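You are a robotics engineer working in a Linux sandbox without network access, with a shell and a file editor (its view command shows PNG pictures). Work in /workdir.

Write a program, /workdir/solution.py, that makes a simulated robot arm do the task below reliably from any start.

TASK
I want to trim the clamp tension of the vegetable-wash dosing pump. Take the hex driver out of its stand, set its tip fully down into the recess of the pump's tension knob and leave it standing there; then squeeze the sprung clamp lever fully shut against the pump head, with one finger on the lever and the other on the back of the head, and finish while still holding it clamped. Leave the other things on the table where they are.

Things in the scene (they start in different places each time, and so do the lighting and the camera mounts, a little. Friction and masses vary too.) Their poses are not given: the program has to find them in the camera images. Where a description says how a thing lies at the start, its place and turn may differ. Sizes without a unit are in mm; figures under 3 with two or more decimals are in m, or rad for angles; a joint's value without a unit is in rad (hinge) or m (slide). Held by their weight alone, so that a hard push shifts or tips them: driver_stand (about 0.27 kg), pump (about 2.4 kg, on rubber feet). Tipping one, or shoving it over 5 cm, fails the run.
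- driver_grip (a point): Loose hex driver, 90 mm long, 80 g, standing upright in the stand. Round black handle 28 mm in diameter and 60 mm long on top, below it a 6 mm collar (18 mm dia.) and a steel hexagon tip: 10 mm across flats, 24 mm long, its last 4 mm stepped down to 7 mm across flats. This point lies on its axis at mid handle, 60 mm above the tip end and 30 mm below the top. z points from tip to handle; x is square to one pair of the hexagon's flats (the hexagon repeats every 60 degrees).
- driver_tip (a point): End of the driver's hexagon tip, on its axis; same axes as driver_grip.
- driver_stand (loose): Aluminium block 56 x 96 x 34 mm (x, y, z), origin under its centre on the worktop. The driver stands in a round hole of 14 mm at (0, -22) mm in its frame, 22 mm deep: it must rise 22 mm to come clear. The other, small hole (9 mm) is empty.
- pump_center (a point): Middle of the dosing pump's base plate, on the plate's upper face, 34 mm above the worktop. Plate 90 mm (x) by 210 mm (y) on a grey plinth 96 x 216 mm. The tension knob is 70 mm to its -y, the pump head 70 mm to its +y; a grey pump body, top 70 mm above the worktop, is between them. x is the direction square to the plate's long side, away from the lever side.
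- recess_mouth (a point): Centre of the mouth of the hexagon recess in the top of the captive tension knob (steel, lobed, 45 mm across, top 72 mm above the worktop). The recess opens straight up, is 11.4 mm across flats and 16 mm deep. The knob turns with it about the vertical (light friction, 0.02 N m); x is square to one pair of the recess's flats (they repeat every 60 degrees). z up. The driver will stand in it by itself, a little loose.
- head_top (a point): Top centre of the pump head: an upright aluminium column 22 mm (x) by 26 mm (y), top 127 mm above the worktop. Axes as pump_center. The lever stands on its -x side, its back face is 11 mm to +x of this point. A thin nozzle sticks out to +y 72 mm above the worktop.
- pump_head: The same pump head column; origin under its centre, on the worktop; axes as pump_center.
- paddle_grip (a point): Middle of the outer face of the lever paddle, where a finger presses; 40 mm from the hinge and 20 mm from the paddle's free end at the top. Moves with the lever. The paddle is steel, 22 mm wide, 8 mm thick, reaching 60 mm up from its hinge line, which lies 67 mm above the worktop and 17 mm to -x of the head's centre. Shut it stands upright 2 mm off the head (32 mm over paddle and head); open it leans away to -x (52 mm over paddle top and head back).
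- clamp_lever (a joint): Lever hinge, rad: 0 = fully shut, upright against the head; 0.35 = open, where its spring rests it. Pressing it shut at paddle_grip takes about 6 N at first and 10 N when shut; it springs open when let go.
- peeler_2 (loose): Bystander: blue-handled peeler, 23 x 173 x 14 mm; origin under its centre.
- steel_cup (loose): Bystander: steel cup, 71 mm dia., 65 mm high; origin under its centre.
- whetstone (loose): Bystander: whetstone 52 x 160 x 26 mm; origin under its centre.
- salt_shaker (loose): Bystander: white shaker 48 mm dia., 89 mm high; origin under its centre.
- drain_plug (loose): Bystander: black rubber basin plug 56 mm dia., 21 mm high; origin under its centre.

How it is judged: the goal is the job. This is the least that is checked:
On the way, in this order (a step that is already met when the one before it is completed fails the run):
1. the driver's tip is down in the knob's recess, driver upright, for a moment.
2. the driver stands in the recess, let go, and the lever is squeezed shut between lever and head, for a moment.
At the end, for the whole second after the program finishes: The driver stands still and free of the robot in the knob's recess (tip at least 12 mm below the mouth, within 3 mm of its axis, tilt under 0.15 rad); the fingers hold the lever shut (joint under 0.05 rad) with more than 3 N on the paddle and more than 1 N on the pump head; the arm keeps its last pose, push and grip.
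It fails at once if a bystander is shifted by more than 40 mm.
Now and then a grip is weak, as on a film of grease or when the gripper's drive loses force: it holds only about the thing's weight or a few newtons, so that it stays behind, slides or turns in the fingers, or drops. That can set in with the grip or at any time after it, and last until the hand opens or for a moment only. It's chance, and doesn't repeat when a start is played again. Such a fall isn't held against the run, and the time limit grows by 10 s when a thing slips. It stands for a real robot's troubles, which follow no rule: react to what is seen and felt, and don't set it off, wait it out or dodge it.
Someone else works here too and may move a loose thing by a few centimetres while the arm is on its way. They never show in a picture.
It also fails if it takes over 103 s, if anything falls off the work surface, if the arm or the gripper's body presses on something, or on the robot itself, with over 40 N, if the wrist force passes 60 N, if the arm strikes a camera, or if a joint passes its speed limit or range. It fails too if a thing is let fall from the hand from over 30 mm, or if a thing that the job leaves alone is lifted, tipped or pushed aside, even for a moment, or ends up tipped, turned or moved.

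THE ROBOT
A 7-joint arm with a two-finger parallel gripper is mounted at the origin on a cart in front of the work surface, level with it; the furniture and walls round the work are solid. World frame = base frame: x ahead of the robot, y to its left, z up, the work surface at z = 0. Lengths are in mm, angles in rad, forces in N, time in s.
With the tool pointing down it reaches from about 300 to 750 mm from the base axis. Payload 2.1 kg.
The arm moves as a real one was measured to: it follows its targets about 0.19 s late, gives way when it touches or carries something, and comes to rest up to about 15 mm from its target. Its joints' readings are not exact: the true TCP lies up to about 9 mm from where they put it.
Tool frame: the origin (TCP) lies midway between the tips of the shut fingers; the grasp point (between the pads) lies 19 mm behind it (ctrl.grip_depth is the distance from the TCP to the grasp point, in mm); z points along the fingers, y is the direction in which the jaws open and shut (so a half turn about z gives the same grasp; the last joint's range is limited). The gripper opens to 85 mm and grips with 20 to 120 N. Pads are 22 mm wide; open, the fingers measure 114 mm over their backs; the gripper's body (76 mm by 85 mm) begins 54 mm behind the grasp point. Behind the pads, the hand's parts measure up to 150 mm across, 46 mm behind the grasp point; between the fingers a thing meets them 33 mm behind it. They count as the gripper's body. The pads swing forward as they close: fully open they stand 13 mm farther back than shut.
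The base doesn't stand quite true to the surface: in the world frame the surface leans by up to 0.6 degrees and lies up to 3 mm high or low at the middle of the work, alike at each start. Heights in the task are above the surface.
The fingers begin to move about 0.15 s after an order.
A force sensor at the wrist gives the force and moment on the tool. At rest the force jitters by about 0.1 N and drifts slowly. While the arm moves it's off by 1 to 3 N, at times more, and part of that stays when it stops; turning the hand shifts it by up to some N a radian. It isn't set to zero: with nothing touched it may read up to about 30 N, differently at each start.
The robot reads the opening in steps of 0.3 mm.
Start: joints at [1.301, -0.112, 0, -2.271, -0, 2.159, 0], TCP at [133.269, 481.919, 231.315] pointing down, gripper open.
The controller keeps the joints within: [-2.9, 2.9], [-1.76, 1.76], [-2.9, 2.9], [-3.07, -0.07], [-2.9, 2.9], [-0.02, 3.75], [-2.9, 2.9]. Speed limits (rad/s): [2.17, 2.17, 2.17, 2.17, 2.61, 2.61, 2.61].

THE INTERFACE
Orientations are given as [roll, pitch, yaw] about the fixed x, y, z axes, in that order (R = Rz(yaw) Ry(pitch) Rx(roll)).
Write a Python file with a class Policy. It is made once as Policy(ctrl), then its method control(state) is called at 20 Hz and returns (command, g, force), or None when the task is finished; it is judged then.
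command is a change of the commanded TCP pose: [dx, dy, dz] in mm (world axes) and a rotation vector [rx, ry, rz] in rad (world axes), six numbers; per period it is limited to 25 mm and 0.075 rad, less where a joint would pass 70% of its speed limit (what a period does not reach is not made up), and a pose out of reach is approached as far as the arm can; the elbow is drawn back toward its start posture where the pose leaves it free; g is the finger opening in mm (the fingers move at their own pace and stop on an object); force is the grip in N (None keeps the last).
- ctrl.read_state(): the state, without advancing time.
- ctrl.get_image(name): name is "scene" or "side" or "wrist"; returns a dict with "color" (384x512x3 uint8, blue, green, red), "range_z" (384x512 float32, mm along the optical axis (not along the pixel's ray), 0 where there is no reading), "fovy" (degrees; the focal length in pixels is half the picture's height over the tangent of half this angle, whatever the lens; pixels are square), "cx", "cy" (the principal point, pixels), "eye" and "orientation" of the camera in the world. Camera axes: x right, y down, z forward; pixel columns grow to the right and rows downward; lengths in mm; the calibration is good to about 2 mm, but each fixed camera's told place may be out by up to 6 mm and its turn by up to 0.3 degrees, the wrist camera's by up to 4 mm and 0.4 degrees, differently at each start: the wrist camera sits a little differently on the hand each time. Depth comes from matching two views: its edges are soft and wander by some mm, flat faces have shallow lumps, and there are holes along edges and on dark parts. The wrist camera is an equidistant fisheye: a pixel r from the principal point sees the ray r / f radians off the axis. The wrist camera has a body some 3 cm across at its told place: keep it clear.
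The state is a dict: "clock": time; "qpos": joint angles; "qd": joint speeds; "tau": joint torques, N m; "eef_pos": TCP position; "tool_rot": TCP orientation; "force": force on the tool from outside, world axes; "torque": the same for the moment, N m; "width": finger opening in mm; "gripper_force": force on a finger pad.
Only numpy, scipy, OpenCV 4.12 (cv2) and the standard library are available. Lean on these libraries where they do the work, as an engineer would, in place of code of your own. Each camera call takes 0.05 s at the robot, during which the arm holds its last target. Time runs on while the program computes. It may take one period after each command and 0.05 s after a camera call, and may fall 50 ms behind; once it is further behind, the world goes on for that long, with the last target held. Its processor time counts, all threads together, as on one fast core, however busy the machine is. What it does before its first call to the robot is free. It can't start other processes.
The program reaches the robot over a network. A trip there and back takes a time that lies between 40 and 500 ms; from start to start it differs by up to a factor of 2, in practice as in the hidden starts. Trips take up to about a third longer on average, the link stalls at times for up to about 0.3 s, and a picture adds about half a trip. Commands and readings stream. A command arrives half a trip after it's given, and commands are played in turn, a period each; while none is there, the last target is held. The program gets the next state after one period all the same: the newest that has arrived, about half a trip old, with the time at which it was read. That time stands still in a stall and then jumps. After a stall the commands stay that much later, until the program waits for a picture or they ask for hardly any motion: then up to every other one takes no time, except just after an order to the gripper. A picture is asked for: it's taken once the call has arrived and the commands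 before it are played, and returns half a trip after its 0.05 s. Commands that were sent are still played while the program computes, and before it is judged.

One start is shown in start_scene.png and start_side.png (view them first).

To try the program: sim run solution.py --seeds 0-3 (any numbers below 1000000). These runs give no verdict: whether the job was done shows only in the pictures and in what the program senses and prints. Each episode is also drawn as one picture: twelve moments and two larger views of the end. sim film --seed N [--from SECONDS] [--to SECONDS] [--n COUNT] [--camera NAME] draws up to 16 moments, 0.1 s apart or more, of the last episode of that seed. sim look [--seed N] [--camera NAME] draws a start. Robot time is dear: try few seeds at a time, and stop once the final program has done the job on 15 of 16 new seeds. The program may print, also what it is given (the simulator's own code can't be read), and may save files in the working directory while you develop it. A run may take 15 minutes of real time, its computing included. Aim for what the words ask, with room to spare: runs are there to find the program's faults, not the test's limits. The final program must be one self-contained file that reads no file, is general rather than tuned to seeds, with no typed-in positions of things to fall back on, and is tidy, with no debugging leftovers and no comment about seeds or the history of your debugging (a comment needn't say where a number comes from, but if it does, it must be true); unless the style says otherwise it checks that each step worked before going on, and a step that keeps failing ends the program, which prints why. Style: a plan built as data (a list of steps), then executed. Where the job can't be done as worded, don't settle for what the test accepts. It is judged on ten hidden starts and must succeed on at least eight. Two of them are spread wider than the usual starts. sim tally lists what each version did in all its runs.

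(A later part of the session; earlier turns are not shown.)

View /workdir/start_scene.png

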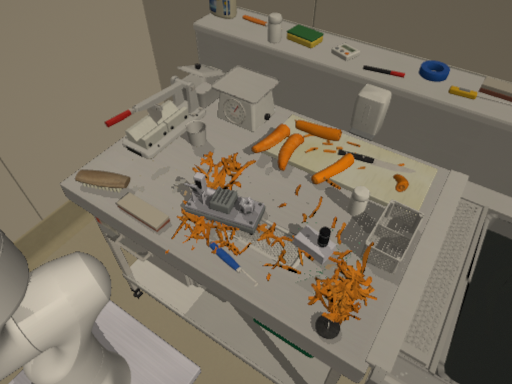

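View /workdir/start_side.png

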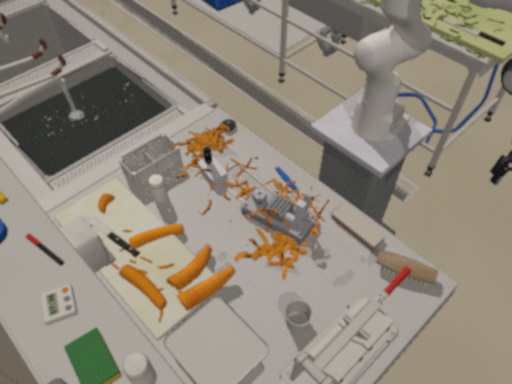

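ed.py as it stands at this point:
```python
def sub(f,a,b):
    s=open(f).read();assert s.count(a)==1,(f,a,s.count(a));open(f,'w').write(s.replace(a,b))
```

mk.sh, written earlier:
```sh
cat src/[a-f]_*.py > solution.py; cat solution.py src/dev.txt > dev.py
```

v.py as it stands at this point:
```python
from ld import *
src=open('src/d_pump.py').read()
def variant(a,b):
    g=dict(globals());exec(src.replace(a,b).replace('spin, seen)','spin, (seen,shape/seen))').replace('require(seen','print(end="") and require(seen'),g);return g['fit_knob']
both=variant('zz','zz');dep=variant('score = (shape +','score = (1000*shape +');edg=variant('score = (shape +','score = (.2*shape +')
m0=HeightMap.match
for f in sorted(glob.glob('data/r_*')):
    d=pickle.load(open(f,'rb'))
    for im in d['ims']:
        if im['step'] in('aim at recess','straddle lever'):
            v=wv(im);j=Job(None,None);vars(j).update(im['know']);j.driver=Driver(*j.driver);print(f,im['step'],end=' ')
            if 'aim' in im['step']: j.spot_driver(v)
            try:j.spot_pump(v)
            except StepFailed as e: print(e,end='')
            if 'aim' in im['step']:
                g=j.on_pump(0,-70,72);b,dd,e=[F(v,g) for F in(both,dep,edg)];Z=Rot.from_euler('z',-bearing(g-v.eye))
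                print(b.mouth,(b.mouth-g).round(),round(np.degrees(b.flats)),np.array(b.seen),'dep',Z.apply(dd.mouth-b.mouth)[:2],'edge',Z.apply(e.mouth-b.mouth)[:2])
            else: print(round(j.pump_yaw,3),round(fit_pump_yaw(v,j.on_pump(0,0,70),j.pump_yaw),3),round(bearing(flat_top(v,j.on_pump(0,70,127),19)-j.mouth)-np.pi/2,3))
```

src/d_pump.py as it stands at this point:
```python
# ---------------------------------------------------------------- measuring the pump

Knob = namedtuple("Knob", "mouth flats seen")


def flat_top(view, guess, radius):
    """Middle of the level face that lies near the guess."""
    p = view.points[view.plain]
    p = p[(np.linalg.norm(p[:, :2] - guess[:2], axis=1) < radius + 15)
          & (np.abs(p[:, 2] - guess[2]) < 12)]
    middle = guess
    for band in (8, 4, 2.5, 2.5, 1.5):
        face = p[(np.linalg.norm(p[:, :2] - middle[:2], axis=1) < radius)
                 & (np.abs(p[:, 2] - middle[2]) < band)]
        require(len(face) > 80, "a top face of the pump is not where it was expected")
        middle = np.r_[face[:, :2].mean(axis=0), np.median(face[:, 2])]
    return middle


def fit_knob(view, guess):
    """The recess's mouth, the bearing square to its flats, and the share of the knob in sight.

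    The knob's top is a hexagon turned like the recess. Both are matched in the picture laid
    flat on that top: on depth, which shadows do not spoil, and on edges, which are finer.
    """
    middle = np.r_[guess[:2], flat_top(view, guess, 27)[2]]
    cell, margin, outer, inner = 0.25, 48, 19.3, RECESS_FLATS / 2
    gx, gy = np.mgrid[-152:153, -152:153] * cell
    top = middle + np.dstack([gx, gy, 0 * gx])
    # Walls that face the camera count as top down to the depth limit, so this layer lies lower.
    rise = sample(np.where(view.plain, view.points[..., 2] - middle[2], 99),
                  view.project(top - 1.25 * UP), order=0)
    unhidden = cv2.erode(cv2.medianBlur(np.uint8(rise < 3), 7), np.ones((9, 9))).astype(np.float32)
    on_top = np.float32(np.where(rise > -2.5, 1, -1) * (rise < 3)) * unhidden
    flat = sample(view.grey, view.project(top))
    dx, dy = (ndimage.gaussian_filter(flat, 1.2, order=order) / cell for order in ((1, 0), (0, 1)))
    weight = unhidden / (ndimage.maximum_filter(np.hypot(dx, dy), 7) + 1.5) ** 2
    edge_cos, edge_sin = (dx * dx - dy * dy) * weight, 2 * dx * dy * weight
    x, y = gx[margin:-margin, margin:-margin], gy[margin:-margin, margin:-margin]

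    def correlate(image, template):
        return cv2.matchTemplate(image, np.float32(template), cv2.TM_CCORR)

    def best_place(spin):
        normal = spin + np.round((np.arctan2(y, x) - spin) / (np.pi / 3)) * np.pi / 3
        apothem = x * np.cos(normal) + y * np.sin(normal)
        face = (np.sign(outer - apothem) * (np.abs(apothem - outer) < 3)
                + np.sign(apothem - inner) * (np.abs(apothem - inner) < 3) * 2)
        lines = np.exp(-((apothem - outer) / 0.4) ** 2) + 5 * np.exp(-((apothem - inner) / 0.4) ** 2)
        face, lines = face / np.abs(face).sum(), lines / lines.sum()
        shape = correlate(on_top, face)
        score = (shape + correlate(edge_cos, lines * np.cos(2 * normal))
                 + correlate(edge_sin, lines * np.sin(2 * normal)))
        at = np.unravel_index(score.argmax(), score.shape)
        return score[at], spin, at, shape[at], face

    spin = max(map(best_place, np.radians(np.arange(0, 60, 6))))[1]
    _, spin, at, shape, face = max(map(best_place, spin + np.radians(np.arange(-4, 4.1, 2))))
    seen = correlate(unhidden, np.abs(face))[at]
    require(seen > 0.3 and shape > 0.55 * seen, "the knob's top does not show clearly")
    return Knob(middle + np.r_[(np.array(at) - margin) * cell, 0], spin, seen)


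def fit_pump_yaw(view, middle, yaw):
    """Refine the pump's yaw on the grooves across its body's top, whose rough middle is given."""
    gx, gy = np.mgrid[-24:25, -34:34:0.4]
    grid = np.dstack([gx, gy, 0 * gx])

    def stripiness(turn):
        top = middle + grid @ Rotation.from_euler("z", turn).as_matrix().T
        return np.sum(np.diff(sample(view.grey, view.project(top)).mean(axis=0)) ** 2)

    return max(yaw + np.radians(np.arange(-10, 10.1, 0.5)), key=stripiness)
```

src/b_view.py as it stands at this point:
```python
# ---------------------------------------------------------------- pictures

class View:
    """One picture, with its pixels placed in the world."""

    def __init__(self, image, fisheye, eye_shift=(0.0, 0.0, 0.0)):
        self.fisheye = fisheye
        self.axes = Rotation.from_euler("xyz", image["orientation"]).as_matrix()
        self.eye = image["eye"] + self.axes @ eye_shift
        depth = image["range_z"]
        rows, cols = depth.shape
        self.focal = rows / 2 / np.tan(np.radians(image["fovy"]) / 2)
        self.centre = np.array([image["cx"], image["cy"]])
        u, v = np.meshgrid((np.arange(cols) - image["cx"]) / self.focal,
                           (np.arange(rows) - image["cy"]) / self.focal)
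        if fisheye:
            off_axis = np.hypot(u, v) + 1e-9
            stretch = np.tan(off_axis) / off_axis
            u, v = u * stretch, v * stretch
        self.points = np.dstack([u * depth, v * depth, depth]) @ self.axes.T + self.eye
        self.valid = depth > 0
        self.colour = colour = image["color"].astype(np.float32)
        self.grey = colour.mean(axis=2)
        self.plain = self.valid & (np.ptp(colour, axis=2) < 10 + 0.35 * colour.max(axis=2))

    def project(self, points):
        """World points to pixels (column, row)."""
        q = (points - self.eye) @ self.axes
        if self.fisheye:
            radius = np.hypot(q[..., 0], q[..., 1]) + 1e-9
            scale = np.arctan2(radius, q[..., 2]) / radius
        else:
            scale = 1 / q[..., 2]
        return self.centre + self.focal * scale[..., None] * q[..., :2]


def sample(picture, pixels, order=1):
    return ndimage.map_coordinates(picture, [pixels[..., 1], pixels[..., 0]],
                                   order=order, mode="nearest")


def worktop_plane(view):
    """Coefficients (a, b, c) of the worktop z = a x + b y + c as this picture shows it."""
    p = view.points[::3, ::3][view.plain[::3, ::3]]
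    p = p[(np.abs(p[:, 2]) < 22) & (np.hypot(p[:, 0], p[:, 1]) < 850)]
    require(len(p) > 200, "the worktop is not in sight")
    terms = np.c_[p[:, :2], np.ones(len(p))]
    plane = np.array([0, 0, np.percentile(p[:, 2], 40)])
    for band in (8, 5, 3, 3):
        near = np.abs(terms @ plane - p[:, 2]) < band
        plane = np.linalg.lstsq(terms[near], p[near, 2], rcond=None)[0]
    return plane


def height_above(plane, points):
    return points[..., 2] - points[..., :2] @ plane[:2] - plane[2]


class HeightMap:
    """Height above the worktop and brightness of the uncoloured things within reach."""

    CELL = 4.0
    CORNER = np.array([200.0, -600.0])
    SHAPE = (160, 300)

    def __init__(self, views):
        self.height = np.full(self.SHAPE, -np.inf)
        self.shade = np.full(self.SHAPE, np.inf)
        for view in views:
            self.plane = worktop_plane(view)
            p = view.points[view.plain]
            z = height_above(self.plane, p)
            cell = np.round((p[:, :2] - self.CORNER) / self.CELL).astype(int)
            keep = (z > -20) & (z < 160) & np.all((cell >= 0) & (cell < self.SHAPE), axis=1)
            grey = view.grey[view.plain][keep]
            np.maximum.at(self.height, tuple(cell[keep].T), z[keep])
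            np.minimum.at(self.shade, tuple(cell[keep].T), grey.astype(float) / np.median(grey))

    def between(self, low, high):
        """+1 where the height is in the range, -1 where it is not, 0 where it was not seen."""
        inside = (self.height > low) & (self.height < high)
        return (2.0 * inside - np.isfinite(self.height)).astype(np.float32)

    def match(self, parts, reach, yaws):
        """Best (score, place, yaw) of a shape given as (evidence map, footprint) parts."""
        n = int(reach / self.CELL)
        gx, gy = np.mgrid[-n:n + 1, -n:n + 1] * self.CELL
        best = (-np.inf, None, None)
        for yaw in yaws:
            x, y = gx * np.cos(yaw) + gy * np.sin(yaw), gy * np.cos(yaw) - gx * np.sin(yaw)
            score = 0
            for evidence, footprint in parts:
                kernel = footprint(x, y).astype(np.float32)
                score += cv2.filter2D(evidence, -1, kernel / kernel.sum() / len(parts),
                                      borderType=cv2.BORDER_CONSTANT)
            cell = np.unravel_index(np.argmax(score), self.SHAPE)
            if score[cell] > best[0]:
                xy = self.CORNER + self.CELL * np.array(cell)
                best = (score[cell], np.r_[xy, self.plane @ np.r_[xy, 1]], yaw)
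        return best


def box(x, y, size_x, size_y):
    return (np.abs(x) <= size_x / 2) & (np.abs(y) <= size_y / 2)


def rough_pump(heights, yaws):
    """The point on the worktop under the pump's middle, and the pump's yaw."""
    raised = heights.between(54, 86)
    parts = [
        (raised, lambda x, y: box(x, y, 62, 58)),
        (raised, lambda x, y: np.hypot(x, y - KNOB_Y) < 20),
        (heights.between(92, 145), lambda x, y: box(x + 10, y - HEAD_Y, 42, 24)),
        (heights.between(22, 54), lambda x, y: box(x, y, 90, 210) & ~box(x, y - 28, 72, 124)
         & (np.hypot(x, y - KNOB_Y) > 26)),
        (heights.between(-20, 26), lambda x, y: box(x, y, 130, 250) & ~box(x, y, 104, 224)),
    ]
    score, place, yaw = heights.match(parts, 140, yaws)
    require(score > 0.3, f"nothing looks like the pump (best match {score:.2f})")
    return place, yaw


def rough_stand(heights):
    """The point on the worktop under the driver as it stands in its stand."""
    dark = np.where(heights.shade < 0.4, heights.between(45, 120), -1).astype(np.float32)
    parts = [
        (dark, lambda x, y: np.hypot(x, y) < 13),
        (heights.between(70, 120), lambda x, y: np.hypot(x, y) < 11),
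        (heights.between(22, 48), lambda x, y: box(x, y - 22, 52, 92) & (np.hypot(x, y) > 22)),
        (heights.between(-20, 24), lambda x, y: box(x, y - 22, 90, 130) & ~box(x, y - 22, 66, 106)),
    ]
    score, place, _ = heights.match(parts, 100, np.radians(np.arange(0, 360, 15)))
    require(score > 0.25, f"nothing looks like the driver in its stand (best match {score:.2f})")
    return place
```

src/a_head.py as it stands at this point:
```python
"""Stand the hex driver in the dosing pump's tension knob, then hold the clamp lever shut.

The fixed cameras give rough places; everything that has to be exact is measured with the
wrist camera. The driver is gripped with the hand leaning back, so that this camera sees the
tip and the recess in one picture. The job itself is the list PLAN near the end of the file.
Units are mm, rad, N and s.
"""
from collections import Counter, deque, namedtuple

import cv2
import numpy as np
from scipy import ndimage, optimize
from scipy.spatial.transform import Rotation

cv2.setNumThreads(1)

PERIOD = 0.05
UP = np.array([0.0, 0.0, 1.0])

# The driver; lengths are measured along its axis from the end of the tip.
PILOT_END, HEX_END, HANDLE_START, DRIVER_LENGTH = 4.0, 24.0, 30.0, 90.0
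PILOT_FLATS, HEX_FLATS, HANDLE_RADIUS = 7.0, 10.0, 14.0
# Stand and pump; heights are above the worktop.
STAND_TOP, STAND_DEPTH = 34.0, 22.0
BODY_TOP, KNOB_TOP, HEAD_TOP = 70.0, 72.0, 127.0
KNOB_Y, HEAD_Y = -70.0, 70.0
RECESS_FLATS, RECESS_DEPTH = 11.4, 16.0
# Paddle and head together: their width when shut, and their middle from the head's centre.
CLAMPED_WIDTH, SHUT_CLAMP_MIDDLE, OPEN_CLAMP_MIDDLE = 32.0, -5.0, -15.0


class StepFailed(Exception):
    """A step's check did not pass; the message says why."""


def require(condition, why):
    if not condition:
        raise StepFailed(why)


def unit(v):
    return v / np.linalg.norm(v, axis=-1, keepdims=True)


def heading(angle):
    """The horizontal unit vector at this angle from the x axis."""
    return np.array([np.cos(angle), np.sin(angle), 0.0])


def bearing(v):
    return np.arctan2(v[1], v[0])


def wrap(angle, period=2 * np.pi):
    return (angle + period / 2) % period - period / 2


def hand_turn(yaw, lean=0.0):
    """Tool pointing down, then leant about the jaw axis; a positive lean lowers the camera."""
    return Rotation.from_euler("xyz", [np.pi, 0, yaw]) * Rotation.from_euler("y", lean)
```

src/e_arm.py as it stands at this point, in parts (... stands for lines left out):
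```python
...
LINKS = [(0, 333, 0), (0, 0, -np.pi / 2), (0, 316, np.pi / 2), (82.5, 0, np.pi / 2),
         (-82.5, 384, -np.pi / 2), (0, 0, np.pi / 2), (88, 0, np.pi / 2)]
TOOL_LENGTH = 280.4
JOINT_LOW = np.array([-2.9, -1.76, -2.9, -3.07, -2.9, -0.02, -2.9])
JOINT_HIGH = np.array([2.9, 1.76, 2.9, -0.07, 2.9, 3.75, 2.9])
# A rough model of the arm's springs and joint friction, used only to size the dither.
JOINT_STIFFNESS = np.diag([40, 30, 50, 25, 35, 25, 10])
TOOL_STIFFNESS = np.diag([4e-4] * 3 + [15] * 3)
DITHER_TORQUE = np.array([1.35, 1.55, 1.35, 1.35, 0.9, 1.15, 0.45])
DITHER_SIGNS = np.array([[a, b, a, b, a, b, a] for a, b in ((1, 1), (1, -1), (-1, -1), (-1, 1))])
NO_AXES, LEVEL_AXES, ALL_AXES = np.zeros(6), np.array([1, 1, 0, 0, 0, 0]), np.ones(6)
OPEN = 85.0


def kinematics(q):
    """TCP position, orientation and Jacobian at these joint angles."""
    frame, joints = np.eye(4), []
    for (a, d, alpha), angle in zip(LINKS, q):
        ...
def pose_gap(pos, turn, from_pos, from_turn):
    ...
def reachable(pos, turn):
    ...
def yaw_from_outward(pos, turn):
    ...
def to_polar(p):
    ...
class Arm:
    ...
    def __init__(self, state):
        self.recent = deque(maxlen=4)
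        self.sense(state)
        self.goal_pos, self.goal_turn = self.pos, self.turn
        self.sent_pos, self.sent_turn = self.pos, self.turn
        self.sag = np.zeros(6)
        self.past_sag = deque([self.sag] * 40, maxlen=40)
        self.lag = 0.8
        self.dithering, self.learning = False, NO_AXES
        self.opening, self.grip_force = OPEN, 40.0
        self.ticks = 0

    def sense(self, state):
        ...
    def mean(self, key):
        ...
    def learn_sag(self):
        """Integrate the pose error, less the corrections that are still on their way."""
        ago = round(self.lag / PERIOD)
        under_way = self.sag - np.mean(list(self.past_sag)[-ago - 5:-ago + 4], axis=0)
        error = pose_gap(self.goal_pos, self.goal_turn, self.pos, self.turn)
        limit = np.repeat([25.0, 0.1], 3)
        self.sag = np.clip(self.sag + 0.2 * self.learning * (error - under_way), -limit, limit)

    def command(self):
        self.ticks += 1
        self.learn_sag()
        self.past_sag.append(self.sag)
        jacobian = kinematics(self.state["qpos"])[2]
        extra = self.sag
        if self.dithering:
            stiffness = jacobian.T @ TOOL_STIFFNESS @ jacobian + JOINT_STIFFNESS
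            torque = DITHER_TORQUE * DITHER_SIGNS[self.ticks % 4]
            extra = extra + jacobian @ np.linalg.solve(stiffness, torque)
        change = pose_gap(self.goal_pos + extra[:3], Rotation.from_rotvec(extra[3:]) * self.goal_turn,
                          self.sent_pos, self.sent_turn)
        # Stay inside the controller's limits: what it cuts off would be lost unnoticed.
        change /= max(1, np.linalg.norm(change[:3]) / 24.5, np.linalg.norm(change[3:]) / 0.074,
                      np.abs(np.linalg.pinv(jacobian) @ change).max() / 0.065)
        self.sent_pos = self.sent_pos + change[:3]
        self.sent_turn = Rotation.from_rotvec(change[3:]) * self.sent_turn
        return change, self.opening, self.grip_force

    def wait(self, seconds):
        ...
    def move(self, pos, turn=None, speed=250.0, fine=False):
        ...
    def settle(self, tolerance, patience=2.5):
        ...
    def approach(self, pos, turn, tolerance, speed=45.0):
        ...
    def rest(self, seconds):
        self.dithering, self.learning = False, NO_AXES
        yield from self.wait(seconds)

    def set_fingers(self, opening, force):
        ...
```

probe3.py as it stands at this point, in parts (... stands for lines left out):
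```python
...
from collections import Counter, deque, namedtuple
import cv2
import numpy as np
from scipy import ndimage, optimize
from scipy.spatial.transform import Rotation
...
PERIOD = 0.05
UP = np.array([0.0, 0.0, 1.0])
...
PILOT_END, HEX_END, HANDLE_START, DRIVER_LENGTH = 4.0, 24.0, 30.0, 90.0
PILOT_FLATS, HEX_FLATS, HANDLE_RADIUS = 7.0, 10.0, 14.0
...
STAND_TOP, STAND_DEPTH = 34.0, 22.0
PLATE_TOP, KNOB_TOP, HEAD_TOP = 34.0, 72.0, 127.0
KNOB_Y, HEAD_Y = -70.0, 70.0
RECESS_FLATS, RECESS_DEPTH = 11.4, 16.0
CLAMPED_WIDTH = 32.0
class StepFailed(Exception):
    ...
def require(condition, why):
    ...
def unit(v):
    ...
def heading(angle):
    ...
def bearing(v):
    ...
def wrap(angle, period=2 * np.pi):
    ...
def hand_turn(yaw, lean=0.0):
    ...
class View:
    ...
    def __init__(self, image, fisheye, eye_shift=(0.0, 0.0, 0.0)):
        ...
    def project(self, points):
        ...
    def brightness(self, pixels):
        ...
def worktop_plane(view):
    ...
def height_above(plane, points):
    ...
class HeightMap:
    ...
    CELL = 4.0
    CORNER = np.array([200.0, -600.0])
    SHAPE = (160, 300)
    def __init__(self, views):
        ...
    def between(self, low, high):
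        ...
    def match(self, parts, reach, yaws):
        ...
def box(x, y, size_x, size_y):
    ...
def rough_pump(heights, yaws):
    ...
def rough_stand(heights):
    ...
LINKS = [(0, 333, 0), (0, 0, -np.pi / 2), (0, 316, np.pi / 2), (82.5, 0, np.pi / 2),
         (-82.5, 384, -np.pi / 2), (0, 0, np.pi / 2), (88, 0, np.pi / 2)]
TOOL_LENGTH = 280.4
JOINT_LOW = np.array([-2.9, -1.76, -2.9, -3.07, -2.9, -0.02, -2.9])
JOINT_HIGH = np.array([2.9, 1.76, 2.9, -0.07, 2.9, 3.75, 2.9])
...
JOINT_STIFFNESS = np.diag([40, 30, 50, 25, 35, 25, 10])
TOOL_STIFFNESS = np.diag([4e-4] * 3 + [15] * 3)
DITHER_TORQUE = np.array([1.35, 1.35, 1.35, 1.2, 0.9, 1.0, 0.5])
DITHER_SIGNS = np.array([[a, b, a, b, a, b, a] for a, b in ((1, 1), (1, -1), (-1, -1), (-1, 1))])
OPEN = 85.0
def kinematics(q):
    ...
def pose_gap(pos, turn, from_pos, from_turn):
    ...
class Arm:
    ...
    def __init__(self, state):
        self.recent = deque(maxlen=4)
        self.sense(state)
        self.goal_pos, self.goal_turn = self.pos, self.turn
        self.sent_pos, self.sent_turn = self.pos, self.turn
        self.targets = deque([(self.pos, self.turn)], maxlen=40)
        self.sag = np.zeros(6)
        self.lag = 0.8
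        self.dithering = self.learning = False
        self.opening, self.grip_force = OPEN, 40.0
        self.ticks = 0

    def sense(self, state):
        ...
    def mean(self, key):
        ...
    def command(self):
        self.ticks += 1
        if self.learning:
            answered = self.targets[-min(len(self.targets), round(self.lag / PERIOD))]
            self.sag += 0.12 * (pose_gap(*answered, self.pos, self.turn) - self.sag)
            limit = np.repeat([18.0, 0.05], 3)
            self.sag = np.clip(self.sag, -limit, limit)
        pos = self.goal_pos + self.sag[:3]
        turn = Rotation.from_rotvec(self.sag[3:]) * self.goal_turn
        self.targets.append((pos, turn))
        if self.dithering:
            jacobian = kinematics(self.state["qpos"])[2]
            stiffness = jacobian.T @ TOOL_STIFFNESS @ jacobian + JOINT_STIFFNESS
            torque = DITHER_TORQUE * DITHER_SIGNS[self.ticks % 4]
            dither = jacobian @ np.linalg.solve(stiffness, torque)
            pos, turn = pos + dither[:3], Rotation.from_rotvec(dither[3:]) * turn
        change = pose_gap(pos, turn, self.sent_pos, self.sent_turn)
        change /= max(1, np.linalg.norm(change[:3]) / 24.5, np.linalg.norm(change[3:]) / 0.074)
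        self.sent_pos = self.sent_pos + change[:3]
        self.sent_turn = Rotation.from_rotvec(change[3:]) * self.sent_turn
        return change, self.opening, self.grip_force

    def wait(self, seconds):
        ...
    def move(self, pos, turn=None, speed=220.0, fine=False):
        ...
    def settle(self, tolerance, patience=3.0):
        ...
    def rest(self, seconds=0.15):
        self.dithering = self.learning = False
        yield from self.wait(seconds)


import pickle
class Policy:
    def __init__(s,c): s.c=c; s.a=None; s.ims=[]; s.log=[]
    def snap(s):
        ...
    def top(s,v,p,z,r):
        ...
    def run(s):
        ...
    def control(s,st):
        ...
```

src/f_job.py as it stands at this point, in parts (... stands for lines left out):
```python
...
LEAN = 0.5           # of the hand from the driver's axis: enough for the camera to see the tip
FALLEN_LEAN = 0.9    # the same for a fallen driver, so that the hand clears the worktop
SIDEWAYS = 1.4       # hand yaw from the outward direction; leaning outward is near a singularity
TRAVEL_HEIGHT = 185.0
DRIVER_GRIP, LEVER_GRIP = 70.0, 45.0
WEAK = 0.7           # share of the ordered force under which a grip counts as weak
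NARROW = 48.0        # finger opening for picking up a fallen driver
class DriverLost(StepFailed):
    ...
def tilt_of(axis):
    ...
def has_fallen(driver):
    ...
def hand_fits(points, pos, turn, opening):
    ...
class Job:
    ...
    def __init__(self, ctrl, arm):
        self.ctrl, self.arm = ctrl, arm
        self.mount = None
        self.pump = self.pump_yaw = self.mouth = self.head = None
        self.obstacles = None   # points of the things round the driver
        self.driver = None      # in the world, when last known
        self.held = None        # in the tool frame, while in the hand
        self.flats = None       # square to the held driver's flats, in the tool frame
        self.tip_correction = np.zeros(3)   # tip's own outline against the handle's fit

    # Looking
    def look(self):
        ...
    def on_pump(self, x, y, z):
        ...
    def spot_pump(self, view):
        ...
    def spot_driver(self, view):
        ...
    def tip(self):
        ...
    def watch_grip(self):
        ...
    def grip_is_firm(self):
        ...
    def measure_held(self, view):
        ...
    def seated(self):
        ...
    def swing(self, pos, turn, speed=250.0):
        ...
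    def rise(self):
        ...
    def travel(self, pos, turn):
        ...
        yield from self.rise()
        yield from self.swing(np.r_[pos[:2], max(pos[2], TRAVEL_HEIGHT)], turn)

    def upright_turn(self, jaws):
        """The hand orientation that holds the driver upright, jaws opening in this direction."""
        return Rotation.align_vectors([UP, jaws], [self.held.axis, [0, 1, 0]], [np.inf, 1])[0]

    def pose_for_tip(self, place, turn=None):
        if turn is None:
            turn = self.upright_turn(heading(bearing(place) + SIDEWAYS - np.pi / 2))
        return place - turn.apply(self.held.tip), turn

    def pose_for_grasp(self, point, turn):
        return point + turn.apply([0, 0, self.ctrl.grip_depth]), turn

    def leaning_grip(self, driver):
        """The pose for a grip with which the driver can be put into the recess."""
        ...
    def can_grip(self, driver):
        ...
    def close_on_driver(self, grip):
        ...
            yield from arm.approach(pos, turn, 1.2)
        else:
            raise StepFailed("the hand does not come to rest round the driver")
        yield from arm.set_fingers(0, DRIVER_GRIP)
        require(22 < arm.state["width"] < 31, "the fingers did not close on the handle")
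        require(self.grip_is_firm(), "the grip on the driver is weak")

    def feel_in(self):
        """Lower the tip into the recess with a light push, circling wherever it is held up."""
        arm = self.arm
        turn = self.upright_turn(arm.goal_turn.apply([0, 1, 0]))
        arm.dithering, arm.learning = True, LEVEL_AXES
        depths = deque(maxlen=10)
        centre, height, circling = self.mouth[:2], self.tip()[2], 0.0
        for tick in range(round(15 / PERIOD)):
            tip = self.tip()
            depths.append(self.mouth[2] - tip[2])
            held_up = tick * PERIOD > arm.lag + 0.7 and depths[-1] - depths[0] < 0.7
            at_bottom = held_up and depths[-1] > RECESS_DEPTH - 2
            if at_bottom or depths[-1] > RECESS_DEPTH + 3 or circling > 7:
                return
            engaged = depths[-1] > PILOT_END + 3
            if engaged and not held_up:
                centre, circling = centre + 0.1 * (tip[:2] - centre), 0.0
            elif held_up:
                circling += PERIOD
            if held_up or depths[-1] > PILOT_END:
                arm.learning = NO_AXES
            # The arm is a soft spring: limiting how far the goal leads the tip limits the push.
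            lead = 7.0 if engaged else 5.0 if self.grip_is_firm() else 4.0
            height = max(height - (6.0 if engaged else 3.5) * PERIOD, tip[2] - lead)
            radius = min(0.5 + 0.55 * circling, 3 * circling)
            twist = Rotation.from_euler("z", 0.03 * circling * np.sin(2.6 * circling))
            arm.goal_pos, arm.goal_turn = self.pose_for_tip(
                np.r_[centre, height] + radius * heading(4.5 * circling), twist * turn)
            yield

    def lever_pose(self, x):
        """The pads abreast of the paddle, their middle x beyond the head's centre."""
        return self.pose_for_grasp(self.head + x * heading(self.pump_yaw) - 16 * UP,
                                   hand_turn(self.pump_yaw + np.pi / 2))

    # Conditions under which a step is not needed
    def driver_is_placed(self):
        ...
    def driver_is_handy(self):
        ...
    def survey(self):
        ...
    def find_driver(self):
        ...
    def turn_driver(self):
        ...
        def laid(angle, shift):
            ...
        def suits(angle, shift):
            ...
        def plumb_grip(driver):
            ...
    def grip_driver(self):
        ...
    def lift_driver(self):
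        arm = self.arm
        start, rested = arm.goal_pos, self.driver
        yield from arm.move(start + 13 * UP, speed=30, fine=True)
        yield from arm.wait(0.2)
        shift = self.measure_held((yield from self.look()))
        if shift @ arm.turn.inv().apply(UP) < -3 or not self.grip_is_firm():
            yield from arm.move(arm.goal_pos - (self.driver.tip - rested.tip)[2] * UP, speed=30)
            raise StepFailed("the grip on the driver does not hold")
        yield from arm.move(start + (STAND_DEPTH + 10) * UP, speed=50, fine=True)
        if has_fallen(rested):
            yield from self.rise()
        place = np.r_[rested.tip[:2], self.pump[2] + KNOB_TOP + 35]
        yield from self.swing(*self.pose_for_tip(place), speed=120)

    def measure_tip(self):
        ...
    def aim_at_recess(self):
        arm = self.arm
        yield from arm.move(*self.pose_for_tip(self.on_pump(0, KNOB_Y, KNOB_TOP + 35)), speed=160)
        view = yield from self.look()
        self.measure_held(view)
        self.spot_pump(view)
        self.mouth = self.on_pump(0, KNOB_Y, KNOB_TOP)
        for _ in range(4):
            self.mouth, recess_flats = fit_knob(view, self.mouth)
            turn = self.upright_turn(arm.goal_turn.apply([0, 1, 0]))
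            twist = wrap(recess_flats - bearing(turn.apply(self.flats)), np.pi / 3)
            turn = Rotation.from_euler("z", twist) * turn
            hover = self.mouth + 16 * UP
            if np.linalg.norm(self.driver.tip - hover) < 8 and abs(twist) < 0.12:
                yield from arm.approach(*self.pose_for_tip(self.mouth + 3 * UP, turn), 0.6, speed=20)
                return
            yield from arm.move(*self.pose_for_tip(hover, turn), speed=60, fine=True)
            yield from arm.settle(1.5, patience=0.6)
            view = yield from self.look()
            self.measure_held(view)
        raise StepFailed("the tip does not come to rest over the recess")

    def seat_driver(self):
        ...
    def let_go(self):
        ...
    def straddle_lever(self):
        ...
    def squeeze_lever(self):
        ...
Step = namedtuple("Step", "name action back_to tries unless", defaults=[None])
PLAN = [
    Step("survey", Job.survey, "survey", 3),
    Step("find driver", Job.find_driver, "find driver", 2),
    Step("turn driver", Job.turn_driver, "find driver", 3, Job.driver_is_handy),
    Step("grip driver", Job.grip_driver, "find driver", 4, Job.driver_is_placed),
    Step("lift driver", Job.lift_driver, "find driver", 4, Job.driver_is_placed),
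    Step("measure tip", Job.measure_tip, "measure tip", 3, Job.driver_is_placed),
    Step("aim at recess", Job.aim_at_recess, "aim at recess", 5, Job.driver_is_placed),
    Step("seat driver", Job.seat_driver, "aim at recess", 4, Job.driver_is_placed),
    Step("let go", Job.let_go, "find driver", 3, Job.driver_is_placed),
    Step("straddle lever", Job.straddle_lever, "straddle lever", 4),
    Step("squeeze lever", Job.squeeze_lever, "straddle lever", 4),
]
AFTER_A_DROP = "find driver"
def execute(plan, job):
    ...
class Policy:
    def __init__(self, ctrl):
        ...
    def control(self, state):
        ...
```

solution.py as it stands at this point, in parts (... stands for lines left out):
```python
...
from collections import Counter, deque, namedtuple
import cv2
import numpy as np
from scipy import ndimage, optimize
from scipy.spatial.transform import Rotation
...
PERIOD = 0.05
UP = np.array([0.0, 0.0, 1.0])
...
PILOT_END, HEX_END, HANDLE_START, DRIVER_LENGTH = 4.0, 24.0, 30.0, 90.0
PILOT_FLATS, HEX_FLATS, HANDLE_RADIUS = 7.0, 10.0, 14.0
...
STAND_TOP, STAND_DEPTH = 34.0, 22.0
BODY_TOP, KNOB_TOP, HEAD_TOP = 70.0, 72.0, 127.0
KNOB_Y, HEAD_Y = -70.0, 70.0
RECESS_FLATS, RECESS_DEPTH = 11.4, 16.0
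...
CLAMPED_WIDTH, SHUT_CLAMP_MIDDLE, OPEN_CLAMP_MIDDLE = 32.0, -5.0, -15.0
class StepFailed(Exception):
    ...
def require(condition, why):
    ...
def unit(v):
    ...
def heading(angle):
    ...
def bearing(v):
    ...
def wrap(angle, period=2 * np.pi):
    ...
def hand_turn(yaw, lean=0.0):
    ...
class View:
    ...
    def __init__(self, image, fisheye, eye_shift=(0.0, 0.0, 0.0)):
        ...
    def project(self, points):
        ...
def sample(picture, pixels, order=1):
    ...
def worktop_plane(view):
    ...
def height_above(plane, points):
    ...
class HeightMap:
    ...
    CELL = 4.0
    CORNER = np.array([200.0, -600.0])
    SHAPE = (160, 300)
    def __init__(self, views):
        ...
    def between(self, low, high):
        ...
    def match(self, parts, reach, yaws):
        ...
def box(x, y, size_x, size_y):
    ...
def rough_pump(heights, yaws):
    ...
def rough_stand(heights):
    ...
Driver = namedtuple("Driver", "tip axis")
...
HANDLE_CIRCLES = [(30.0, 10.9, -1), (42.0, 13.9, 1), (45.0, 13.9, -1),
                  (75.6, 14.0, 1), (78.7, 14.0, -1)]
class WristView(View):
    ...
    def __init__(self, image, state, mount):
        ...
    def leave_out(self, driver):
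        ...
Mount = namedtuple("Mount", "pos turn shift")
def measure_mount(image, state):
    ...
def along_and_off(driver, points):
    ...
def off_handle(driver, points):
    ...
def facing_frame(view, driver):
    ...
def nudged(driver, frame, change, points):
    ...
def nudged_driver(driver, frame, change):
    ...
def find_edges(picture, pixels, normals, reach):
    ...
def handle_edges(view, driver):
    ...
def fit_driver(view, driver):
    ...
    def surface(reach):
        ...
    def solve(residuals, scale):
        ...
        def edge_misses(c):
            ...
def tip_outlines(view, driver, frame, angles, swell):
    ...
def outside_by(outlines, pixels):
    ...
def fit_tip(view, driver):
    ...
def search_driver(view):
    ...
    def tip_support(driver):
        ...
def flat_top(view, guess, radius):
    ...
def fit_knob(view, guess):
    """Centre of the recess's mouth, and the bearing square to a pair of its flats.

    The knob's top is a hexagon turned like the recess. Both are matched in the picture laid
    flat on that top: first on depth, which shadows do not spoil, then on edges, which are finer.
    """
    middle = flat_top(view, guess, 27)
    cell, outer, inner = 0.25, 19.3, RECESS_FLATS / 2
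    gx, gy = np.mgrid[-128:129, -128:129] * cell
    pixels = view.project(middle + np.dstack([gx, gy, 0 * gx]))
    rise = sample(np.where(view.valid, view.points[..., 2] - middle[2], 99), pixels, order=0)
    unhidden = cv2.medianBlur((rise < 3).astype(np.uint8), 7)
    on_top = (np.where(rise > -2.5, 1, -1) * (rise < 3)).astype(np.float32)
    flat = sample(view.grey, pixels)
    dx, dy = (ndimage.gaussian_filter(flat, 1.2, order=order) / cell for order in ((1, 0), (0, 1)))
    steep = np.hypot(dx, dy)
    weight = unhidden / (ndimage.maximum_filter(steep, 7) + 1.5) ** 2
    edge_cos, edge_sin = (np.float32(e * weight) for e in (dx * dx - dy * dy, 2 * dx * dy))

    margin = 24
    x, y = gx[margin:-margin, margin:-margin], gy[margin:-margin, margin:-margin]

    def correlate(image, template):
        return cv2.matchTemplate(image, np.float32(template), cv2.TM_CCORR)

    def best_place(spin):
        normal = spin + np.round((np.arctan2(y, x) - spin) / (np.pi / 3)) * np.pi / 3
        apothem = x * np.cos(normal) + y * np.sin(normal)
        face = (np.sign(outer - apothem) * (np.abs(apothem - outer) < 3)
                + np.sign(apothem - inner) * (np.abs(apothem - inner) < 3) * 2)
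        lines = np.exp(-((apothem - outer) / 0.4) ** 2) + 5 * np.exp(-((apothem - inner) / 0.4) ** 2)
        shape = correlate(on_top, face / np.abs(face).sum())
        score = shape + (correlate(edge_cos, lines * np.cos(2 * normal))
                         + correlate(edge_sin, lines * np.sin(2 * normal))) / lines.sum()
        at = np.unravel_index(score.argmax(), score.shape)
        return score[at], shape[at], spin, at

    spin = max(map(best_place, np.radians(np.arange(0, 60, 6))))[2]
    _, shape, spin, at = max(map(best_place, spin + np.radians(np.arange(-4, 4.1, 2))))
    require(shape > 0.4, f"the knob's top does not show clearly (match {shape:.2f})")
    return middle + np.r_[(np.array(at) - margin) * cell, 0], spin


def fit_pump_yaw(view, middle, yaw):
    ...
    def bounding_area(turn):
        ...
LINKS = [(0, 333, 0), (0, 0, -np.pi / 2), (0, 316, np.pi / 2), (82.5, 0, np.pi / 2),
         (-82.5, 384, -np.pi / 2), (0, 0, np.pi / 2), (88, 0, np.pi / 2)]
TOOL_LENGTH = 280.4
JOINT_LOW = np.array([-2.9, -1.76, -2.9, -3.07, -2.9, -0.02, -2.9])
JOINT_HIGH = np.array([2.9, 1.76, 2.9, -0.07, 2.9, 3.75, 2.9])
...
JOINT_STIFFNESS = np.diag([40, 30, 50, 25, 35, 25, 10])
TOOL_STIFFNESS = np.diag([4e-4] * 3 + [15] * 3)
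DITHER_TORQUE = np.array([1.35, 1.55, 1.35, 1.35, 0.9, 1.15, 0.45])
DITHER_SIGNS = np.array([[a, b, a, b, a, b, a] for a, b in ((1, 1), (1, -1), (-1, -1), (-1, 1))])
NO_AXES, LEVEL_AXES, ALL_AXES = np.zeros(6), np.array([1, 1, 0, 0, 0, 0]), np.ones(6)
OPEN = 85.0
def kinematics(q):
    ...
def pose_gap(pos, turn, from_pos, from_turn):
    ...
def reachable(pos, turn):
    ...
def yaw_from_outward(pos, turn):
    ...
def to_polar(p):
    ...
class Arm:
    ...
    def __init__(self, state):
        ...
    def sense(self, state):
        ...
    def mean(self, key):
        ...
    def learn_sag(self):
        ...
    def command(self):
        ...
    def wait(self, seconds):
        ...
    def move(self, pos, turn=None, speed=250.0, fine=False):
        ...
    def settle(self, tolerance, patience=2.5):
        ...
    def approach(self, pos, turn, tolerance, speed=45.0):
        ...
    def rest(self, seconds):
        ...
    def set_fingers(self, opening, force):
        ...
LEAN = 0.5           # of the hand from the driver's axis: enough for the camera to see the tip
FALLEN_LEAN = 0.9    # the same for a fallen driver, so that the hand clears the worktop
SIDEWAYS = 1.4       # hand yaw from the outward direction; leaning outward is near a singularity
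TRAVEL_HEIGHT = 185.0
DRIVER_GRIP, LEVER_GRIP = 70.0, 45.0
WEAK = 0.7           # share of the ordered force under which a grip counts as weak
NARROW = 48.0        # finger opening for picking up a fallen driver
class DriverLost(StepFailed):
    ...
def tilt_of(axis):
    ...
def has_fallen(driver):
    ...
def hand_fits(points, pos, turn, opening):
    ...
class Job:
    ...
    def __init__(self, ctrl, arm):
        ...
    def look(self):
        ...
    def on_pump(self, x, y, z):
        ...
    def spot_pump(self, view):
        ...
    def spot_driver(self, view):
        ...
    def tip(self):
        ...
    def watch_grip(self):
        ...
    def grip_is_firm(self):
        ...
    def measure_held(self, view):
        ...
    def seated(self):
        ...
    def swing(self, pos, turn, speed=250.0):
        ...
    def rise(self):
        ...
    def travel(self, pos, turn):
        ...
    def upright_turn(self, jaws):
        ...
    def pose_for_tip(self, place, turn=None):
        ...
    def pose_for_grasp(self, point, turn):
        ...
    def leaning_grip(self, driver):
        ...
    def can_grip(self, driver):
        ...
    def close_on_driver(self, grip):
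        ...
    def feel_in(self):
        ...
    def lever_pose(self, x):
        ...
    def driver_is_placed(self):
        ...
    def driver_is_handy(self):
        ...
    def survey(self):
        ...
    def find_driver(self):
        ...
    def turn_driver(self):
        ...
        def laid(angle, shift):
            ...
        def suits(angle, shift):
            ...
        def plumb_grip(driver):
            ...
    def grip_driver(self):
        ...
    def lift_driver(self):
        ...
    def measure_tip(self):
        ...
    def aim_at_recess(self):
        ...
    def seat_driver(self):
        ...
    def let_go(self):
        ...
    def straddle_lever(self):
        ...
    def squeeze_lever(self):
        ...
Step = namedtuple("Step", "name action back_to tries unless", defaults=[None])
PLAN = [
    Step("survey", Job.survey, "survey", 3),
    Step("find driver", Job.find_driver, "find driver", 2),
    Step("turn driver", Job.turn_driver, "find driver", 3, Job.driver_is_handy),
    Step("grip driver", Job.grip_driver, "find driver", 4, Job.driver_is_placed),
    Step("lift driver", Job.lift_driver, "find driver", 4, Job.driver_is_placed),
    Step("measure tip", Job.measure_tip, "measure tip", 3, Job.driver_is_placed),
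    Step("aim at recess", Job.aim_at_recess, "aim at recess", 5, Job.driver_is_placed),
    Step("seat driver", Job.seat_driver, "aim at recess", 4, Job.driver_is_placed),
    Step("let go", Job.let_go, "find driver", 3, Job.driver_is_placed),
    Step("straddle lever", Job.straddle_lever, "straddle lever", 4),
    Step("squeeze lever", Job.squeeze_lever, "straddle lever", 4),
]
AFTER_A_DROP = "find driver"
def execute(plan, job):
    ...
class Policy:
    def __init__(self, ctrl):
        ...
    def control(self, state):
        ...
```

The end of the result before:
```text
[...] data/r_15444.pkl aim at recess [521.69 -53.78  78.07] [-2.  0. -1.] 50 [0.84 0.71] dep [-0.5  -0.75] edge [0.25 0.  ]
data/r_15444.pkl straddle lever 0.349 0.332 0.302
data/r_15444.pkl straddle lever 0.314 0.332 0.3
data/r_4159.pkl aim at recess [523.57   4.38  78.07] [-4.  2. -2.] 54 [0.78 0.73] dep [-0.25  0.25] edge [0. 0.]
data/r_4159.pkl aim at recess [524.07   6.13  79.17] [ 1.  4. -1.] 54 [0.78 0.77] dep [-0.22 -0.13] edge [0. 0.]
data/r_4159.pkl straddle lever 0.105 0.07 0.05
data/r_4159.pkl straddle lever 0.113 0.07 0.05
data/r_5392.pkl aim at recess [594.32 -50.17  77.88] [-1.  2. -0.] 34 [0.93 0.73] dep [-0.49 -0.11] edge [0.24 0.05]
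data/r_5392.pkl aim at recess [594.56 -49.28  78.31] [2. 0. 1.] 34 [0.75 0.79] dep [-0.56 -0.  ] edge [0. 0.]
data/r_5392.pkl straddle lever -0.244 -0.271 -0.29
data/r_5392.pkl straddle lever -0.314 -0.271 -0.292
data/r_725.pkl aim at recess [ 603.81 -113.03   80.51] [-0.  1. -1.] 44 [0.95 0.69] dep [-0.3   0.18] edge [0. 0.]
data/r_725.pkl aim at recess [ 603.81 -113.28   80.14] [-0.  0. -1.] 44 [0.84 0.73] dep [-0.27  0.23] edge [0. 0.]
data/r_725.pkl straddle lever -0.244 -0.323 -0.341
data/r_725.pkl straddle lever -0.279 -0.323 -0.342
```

```bash
cd /workdir; python3 - <<'E'
from ed import sub
f='src/d_pump.py'
sub(f,'''Knob = namedtuple("Knob", "mouth flats seen")


''','')
sub(f,"The recess's mouth, the bearing square to its flats, and the share of the knob in sight.","Centre of the recess's mouth, and the bearing square to a pair of its flats.")
sub(f,'top - 1.25 * UP','top - 1.8 * UP')
sub(f,'Knob(middle + np.r_[(np.array(at) - margin) * cell, 0], spin, seen)','middle + np.r_[(np.array(at) - margin) * cell, 0], spin')
sub(f,'0.55 * seen','0.5 * seen')
sub('src/b_view.py','score > 0.3,','score > 0.24,')
sub('src/a_head.py','namedtuple\n','namedtuple\nfrom itertools import cycle\n')
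f='src/e_arm.py'
s=open(f).read().replace('NO_AXES, LEVEL_AXES, ALL_AXES = np.zeros(6), np.array([1, 1, 0, 0, 0, 0]), np.ones(6)\n','').replace('self.dithering, self.learning = False, NO_AXES','self.dithering = self.learning = False').replace('NO_AXES','False').replace('ALL_AXES','True').replace('0.2 * self.learning *','0.2 *').replace('        self.learn_sag()\n','        if self.learning:\n            self.learn_sag()\n')
open(f,'w').write(s)
f='src/f_job.py'
s=open(f).read()
a=s.index('    def feel_in');b=s.index('    def lever_pose')
s=s[:a]+'''    def feel_in(self):
        """Lower the tip into the recess with a light push, circling wherever it is held up."""
        arm = self.arm
        turn = self.upright_turn(arm.goal_turn.apply([0, 1, 0]))
        arm.dithering = True
        depths = deque(maxlen=10)
        centre, trim, height, circling = self.mouth[:2], np.zeros(2), self.tip()[2], 0.0
        for tick in range(round(15 / PERIOD)):
            tip = self.tip()
            depths.append(self.mouth[2] - tip[2])
            held_up = tick * PERIOD > arm.lag + 0.7 and depths[-1] - depths[0] < 0.7
            at_bottom = held_up and depths[-1] > RECESS_DEPTH - 2
            if at_bottom or depths[-1] > RECESS_DEPTH + 3 or circling > 7:
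                return
            engaged = depths[-1] > PILOT_END + 3
            if held_up:
                circling += PERIOD
            elif engaged:
                centre, circling = centre + 0.03 * (tip[:2] - centre), 0.0
            if not engaged:
                trim = np.clip(trim + 0.04 * (centre - tip[:2]), -2.5, 2.5)
            # The arm is a soft spring: limiting how far the goal leads the tip limits the push.
            lead = 7.0 if engaged else 4.5
            height = max(height - (6.0 if engaged else 3.0) * PERIOD, tip[2] - lead)
            radius = min(0.8 + 0.55 * circling, 3 * circling)
            twist = Rotation.from_euler("z", 0.03 * circling * np.sin(2.6 * circling))
            arm.goal_pos, arm.goal_turn = self.pose_for_tip(
                np.r_[centre + trim, height] + radius * heading(4.5 * circling), twist * turn)
            yield

'''+s[b:]
open(f,'w').write(s)
sub(f,'''    def pose_for_tip(self, place, turn=None):
        if turn is None:
            turn = self.upright_turn(heading(bearing(place) + SIDEWAYS - np.pi / 2))
        return place - turn.apply(self.held.tip), turn
''','''    def pose_for_tip(self, place, turn):
        return place - turn.apply(self.held.tip), turn

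    def carrying_pose(self, place, yaw=SIDEWAYS):
        return self.pose_for_tip(place, self.upright_turn(heading(bearing(place) + yaw - np.pi / 2)))

    def matching_turn(self, recess_flats):
        """The nearest hand orientation within reach that lines the hexagon up with the recess."""
        turn = self.upright_turn(self.arm.goal_turn.apply([0, 1, 0]))
        twist = wrap(recess_flats - bearing(turn.apply(self.flats)), np.pi / 3)
        turns = [Rotation.from_euler("z", angle) * turn
                 for angle in sorted(twist + np.array([-1, 0, 1]) * np.pi / 3, key=abs)]
        return next((t for t in turns if reachable(*self.pose_for_tip(self.mouth, t))), turns[0])
''')
sub(f,'self.swing(*self.pose_for_tip(place), speed=120)','self.swing(*self.carrying_pose(place), speed=120)')
sub(f,'''        yield from arm.move(*self.pose_for_tip(self.on_pump(0, KNOB_Y, KNOB_TOP + 35)), speed=160)
''','''        above = self.on_pump(0, KNOB_Y, KNOB_TOP + 35)
        yield from arm.move(*self.carrying_pose(above, next(self.aiming_yaws)), speed=160)
''')
sub(f,'''            turn = self.upright_turn(arm.goal_turn.apply([0, 1, 0]))
            twist = wrap(recess_flats - bearing(turn.apply(self.flats)), np.pi / 3)
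            turn = Rotation.from_euler("z", twist) * turn
            hover = self.mouth + 16 * UP
            if np.linalg.norm(self.driver.tip - hover) < 8 and abs(twist) < 0.12:
''','''            hover, turn = self.mouth + 16 * UP, self.matching_turn(recess_flats)
            # Only a short way is left to the joint readings, whose error changes with the pose.
            if (np.linalg.norm(self.driver.tip - hover) < 8
                    and (turn * view.tool_turn.inv()).magnitude() < 0.12):
''')
sub(f,'''the handle's fit
''','''the handle's fit
        self.aiming_yaws = cycle([SIDEWAYS, SIDEWAYS - 0.5, SIDEWAYS + 0.5])    # a new view each try
''')
E
sh mk.sh; sim run dev.py --seeds 4-9 | grep -v -e survey -e "find driver:" -e "lift driver:" -e drawn
```

```text
seed 4: ran (53.26 s, 2.03 s of it while the program computed)
  peaks (forces smoothed over 0.04 s; joint_speed as a share of its limit): {'wrist_N': 12.09, 'joint_speed': 0.55}
  printed:
     15.9 grip driver: w 26.2 gf 69 held [-34.02  -1.13  41.07] [ 0.48  0.   -0.88] corr [0. 0. 0.]
     20.5 measure tip: w 26.2 gf 69 held [-33.72  -0.16  41.14] [ 0.48 -0.   -0.88] corr [ 0.24 -0.15 -0.07]
     29.6 aim at recess: w 26.2 gf 69 held [-33.37  -0.44  41.11] [ 0.48  0.   -0.88] corr [ 0.24 -0.15 -0.07]
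     37.2 seat driver: w 26.2 gf 69 gap [  0.47  -0.42 -15.77] tilt 0.008
     40.9 let go: w 84.9 gf 0 gap [  1.41  -0.85 -15.56] tilt 0.028
     48.7 straddle lever: w 84.9 gf 0 yaw -0.279 vs -0.293 F [-6.7  -0.49 -2.04]
     51.4 squeeze lever: w 30.7 gf 49 yaw -0.279 vs -0.293 F [-7.99 -1.36  1.07]
    Done: the driver stands in the recess and the lever is held shut.
    data/r_10644.pkl
seed 5: ran (52.27 s, 2.15 s of it while the program computed)
  peaks (forces smoothed over 0.04 s; joint_speed as a share of its limit): {'wrist_N': 11.85, 'joint_speed': 0.48}
  printed:
     15.5 grip driver: w 26.5 gf 69 held [-33.78  -0.89  40.75] [ 0.48  0.   -0.88] corr [0. 0. 0.]
     19.9 measure tip: w 26.5 gf 69 held [-33.98  -0.56  40.82] [ 0.48  0.01 -0.88] corr [ 0.42  0.02 -0.12]
     30.0 aim at recess: w 26.5 gf 69 held [-33.4   -0.42  40.71] [ 0.48  0.   -0.88] corr [ 0.42  0.02 -0.12]
     37.1 seat driver: w 26.5 gf 69 gap [  0.26  -0.23 -15.21] tilt 0.004
     40.7 let go: w 84.9 gf 0 gap [  0.74  -1.71 -15.23] tilt 0.030
     47.8 straddle lever: w 84.9 gf 0 yaw -0.140 vs -0.159 F [ 1.6  -6.96 -0.93]
     50.5 squeeze lever: w 30.7 gf 48 yaw -0.140 vs -0.159 F [-0.7  -7.87  2.65]
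    Done: the driver stands in the recess and the lever is held shut.
    data/r_6176.pkl
seed 6: ran (46.58 s, 2.02 s of it while the program computed)
  peaks (forces smoothed over 0.04 s; joint_speed as a share of its limit): {'wrist_N': 11.85, 'joint_speed': 0.4}
  printed:
     13.8 grip driver: w 26.2 gf 69 held [-34.74  -0.53  40.81] [ 0.48  0.   -0.88] corr [0. 0. 0.]
     17.9 measure tip: w 26.2 gf 69 held [-34.4   -0.02  41.02] [ 0.48 -0.   -0.88] corr [ 0.15 -0.21 -0.04]
     25.9 aim at recess: w 26.2 gf 69 held [-34.2   -0.49  41.02] [ 0.48  0.   -0.88] corr [ 0.15 -0.21 -0.04]
     32.5 seat driver: w 26.2 gf 69 gap [  0.35  -0.32 -15.28] tilt 0.005
     35.8 let go: w 84.9 gf 0 gap [  0.61  -1.36 -15.23] tilt 0.028
     42.4 straddle lever: w 84.9 gf 0 yaw -0.070 vs -0.093 F [-3.44  8.2   1.11]
     44.9 squeeze lever: w 30.7 gf 49 yaw -0.070 vs -0.093 F [-4.79  7.89  4.65]
    Done: the driver stands in the recess and the lever is held shut.
    data/r_16994.pkl
seed 7: ran (55.26 s, 2.4 s of it while the program computed)
  peaks (forces smoothed over 0.04 s; joint_speed as a share of its limit): {'wrist_N': 12.46, 'joint_speed': 0.49}
  printed:
     16.8 grip driver: w 26.2 gf 69 held [-34.53   0.59  41.85] [ 0.48 -0.   -0.88] corr [0. 0. 0.]
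     21.4 measure tip: w 26.2 gf 69 held [-34.3    0.67  41.87] [ 0.48 -0.01 -0.88] corr [ 0.59 -0.23 -0.17]
     31.9 aim at recess: w 26.2 gf 69 held [-33.57   0.35  41.76] [ 0.48 -0.01 -0.88] corr [ 0.59 -0.23 -0.17]
     39.4 seat driver: w 26.2 gf 70 gap [  0.59  -0.03 -15.4 ] tilt 0.004
     43.2 let go: w 84.9 gf 0 gap [  0.67  -1.14 -15.6 ] tilt 0.037
     50.7 straddle lever: w 84.9 gf 0 yaw -0.175 vs -0.197 F [ 1.69 -5.5   0.85]
     53.4 squeeze lever: w 30.7 gf 49 yaw -0.175 vs -0.197 F [-1.24 -5.96  5.58]
    Done: the driver stands in the recess and the lever is held shut.
    data/r_14655.pkl
seed 8: ran (51.2 s, 1.93 s of it while the program computed)
  peaks (forces smoothed over 0.04 s; joint_speed as a share of its limit): {'wrist_N': 12.42, 'joint_speed': 0.43}; upsets: ['pump was moved 16 mm at 21.5 s']
  printed:
     15.3 grip driver: w 26.2 gf 69 held [-34.56  -0.54  41.55] [ 0.48  0.   -0.88] corr [0. 0. 0.]
     19.7 measure tip: w 26.2 gf 69 held [-34.21  -0.37  41.68] [ 0.48  0.   -0.88] corr [ 0.25  0.06 -0.07]
     28.3 aim at recess: w 26.2 gf 69 held [-33.91  -0.31  41.6 ] [ 0.48  0.   -0.88] corr [ 0.25  0.06 -0.07]
     35.5 seat driver: w 26.2 gf 69 gap [  0.5    0.   -15.44] tilt 0.005
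     39.2 let go: w 84.9 gf 0 gap [  0.3   -0.9  -15.01] tilt 0.036
     46.7 straddle lever: w 84.9 gf 0 yaw 0.218 vs 0.189 F [0.73 0.56 5.25]
     49.4 squeeze lever: w 30.7 gf 48 yaw 0.218 vs 0.189 F [-1.57 -0.48  9.25]
    Done: the driver stands in the recess and the lever is held shut.
    data/r_15602.pkl
seed 9: ran (56.22 s, 2.17 s of it while the program computed)
  peaks (forces smoothed over 0.04 s; joint_speed as a share of its limit): {'wrist_N': 12.97, 'joint_speed': 0.4}; upsets: ['pump was moved 22 mm at 24.5 s']
  printed:
     16.0 grip driver: w 26.2 gf 69 held [-33.62  -0.91  40.72] [ 0.48  0.   -0.88] corr [0. 0. 0.]
     22.4 measure tip: w 26.2 gf 69 held [-33.23  -0.47  41.01] [ 0.48  0.01 -0.88] corr [ 0.04  0.07 -0.01]
     32.4 aim at recess: w 26.2 gf 69 held [-33.11  -0.41  41.04] [ 0.47  0.01 -0.88] corr [ 0.04  0.07 -0.01]
     40.0 seat driver: w 26.2 gf 70 gap [  0.72   0.55 -16.04] tilt 0.000
     43.7 let go: w 84.9 gf 0 gap [ -0.04  -1.45 -15.25] tilt 0.030
     51.6 straddle lever: w 84.9 gf 0 yaw 0.209 vs 0.178 F [-3.4  -2.05 -4.41]
     54.4 squeeze lever: w 30.7 gf 48 yaw 0.209 vs 0.178 F [-4.05 -2.45 -1.26]
    Done: the driver stands in the recess and the lever is held shut.
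    data/r_4188.pkl
6 run
```

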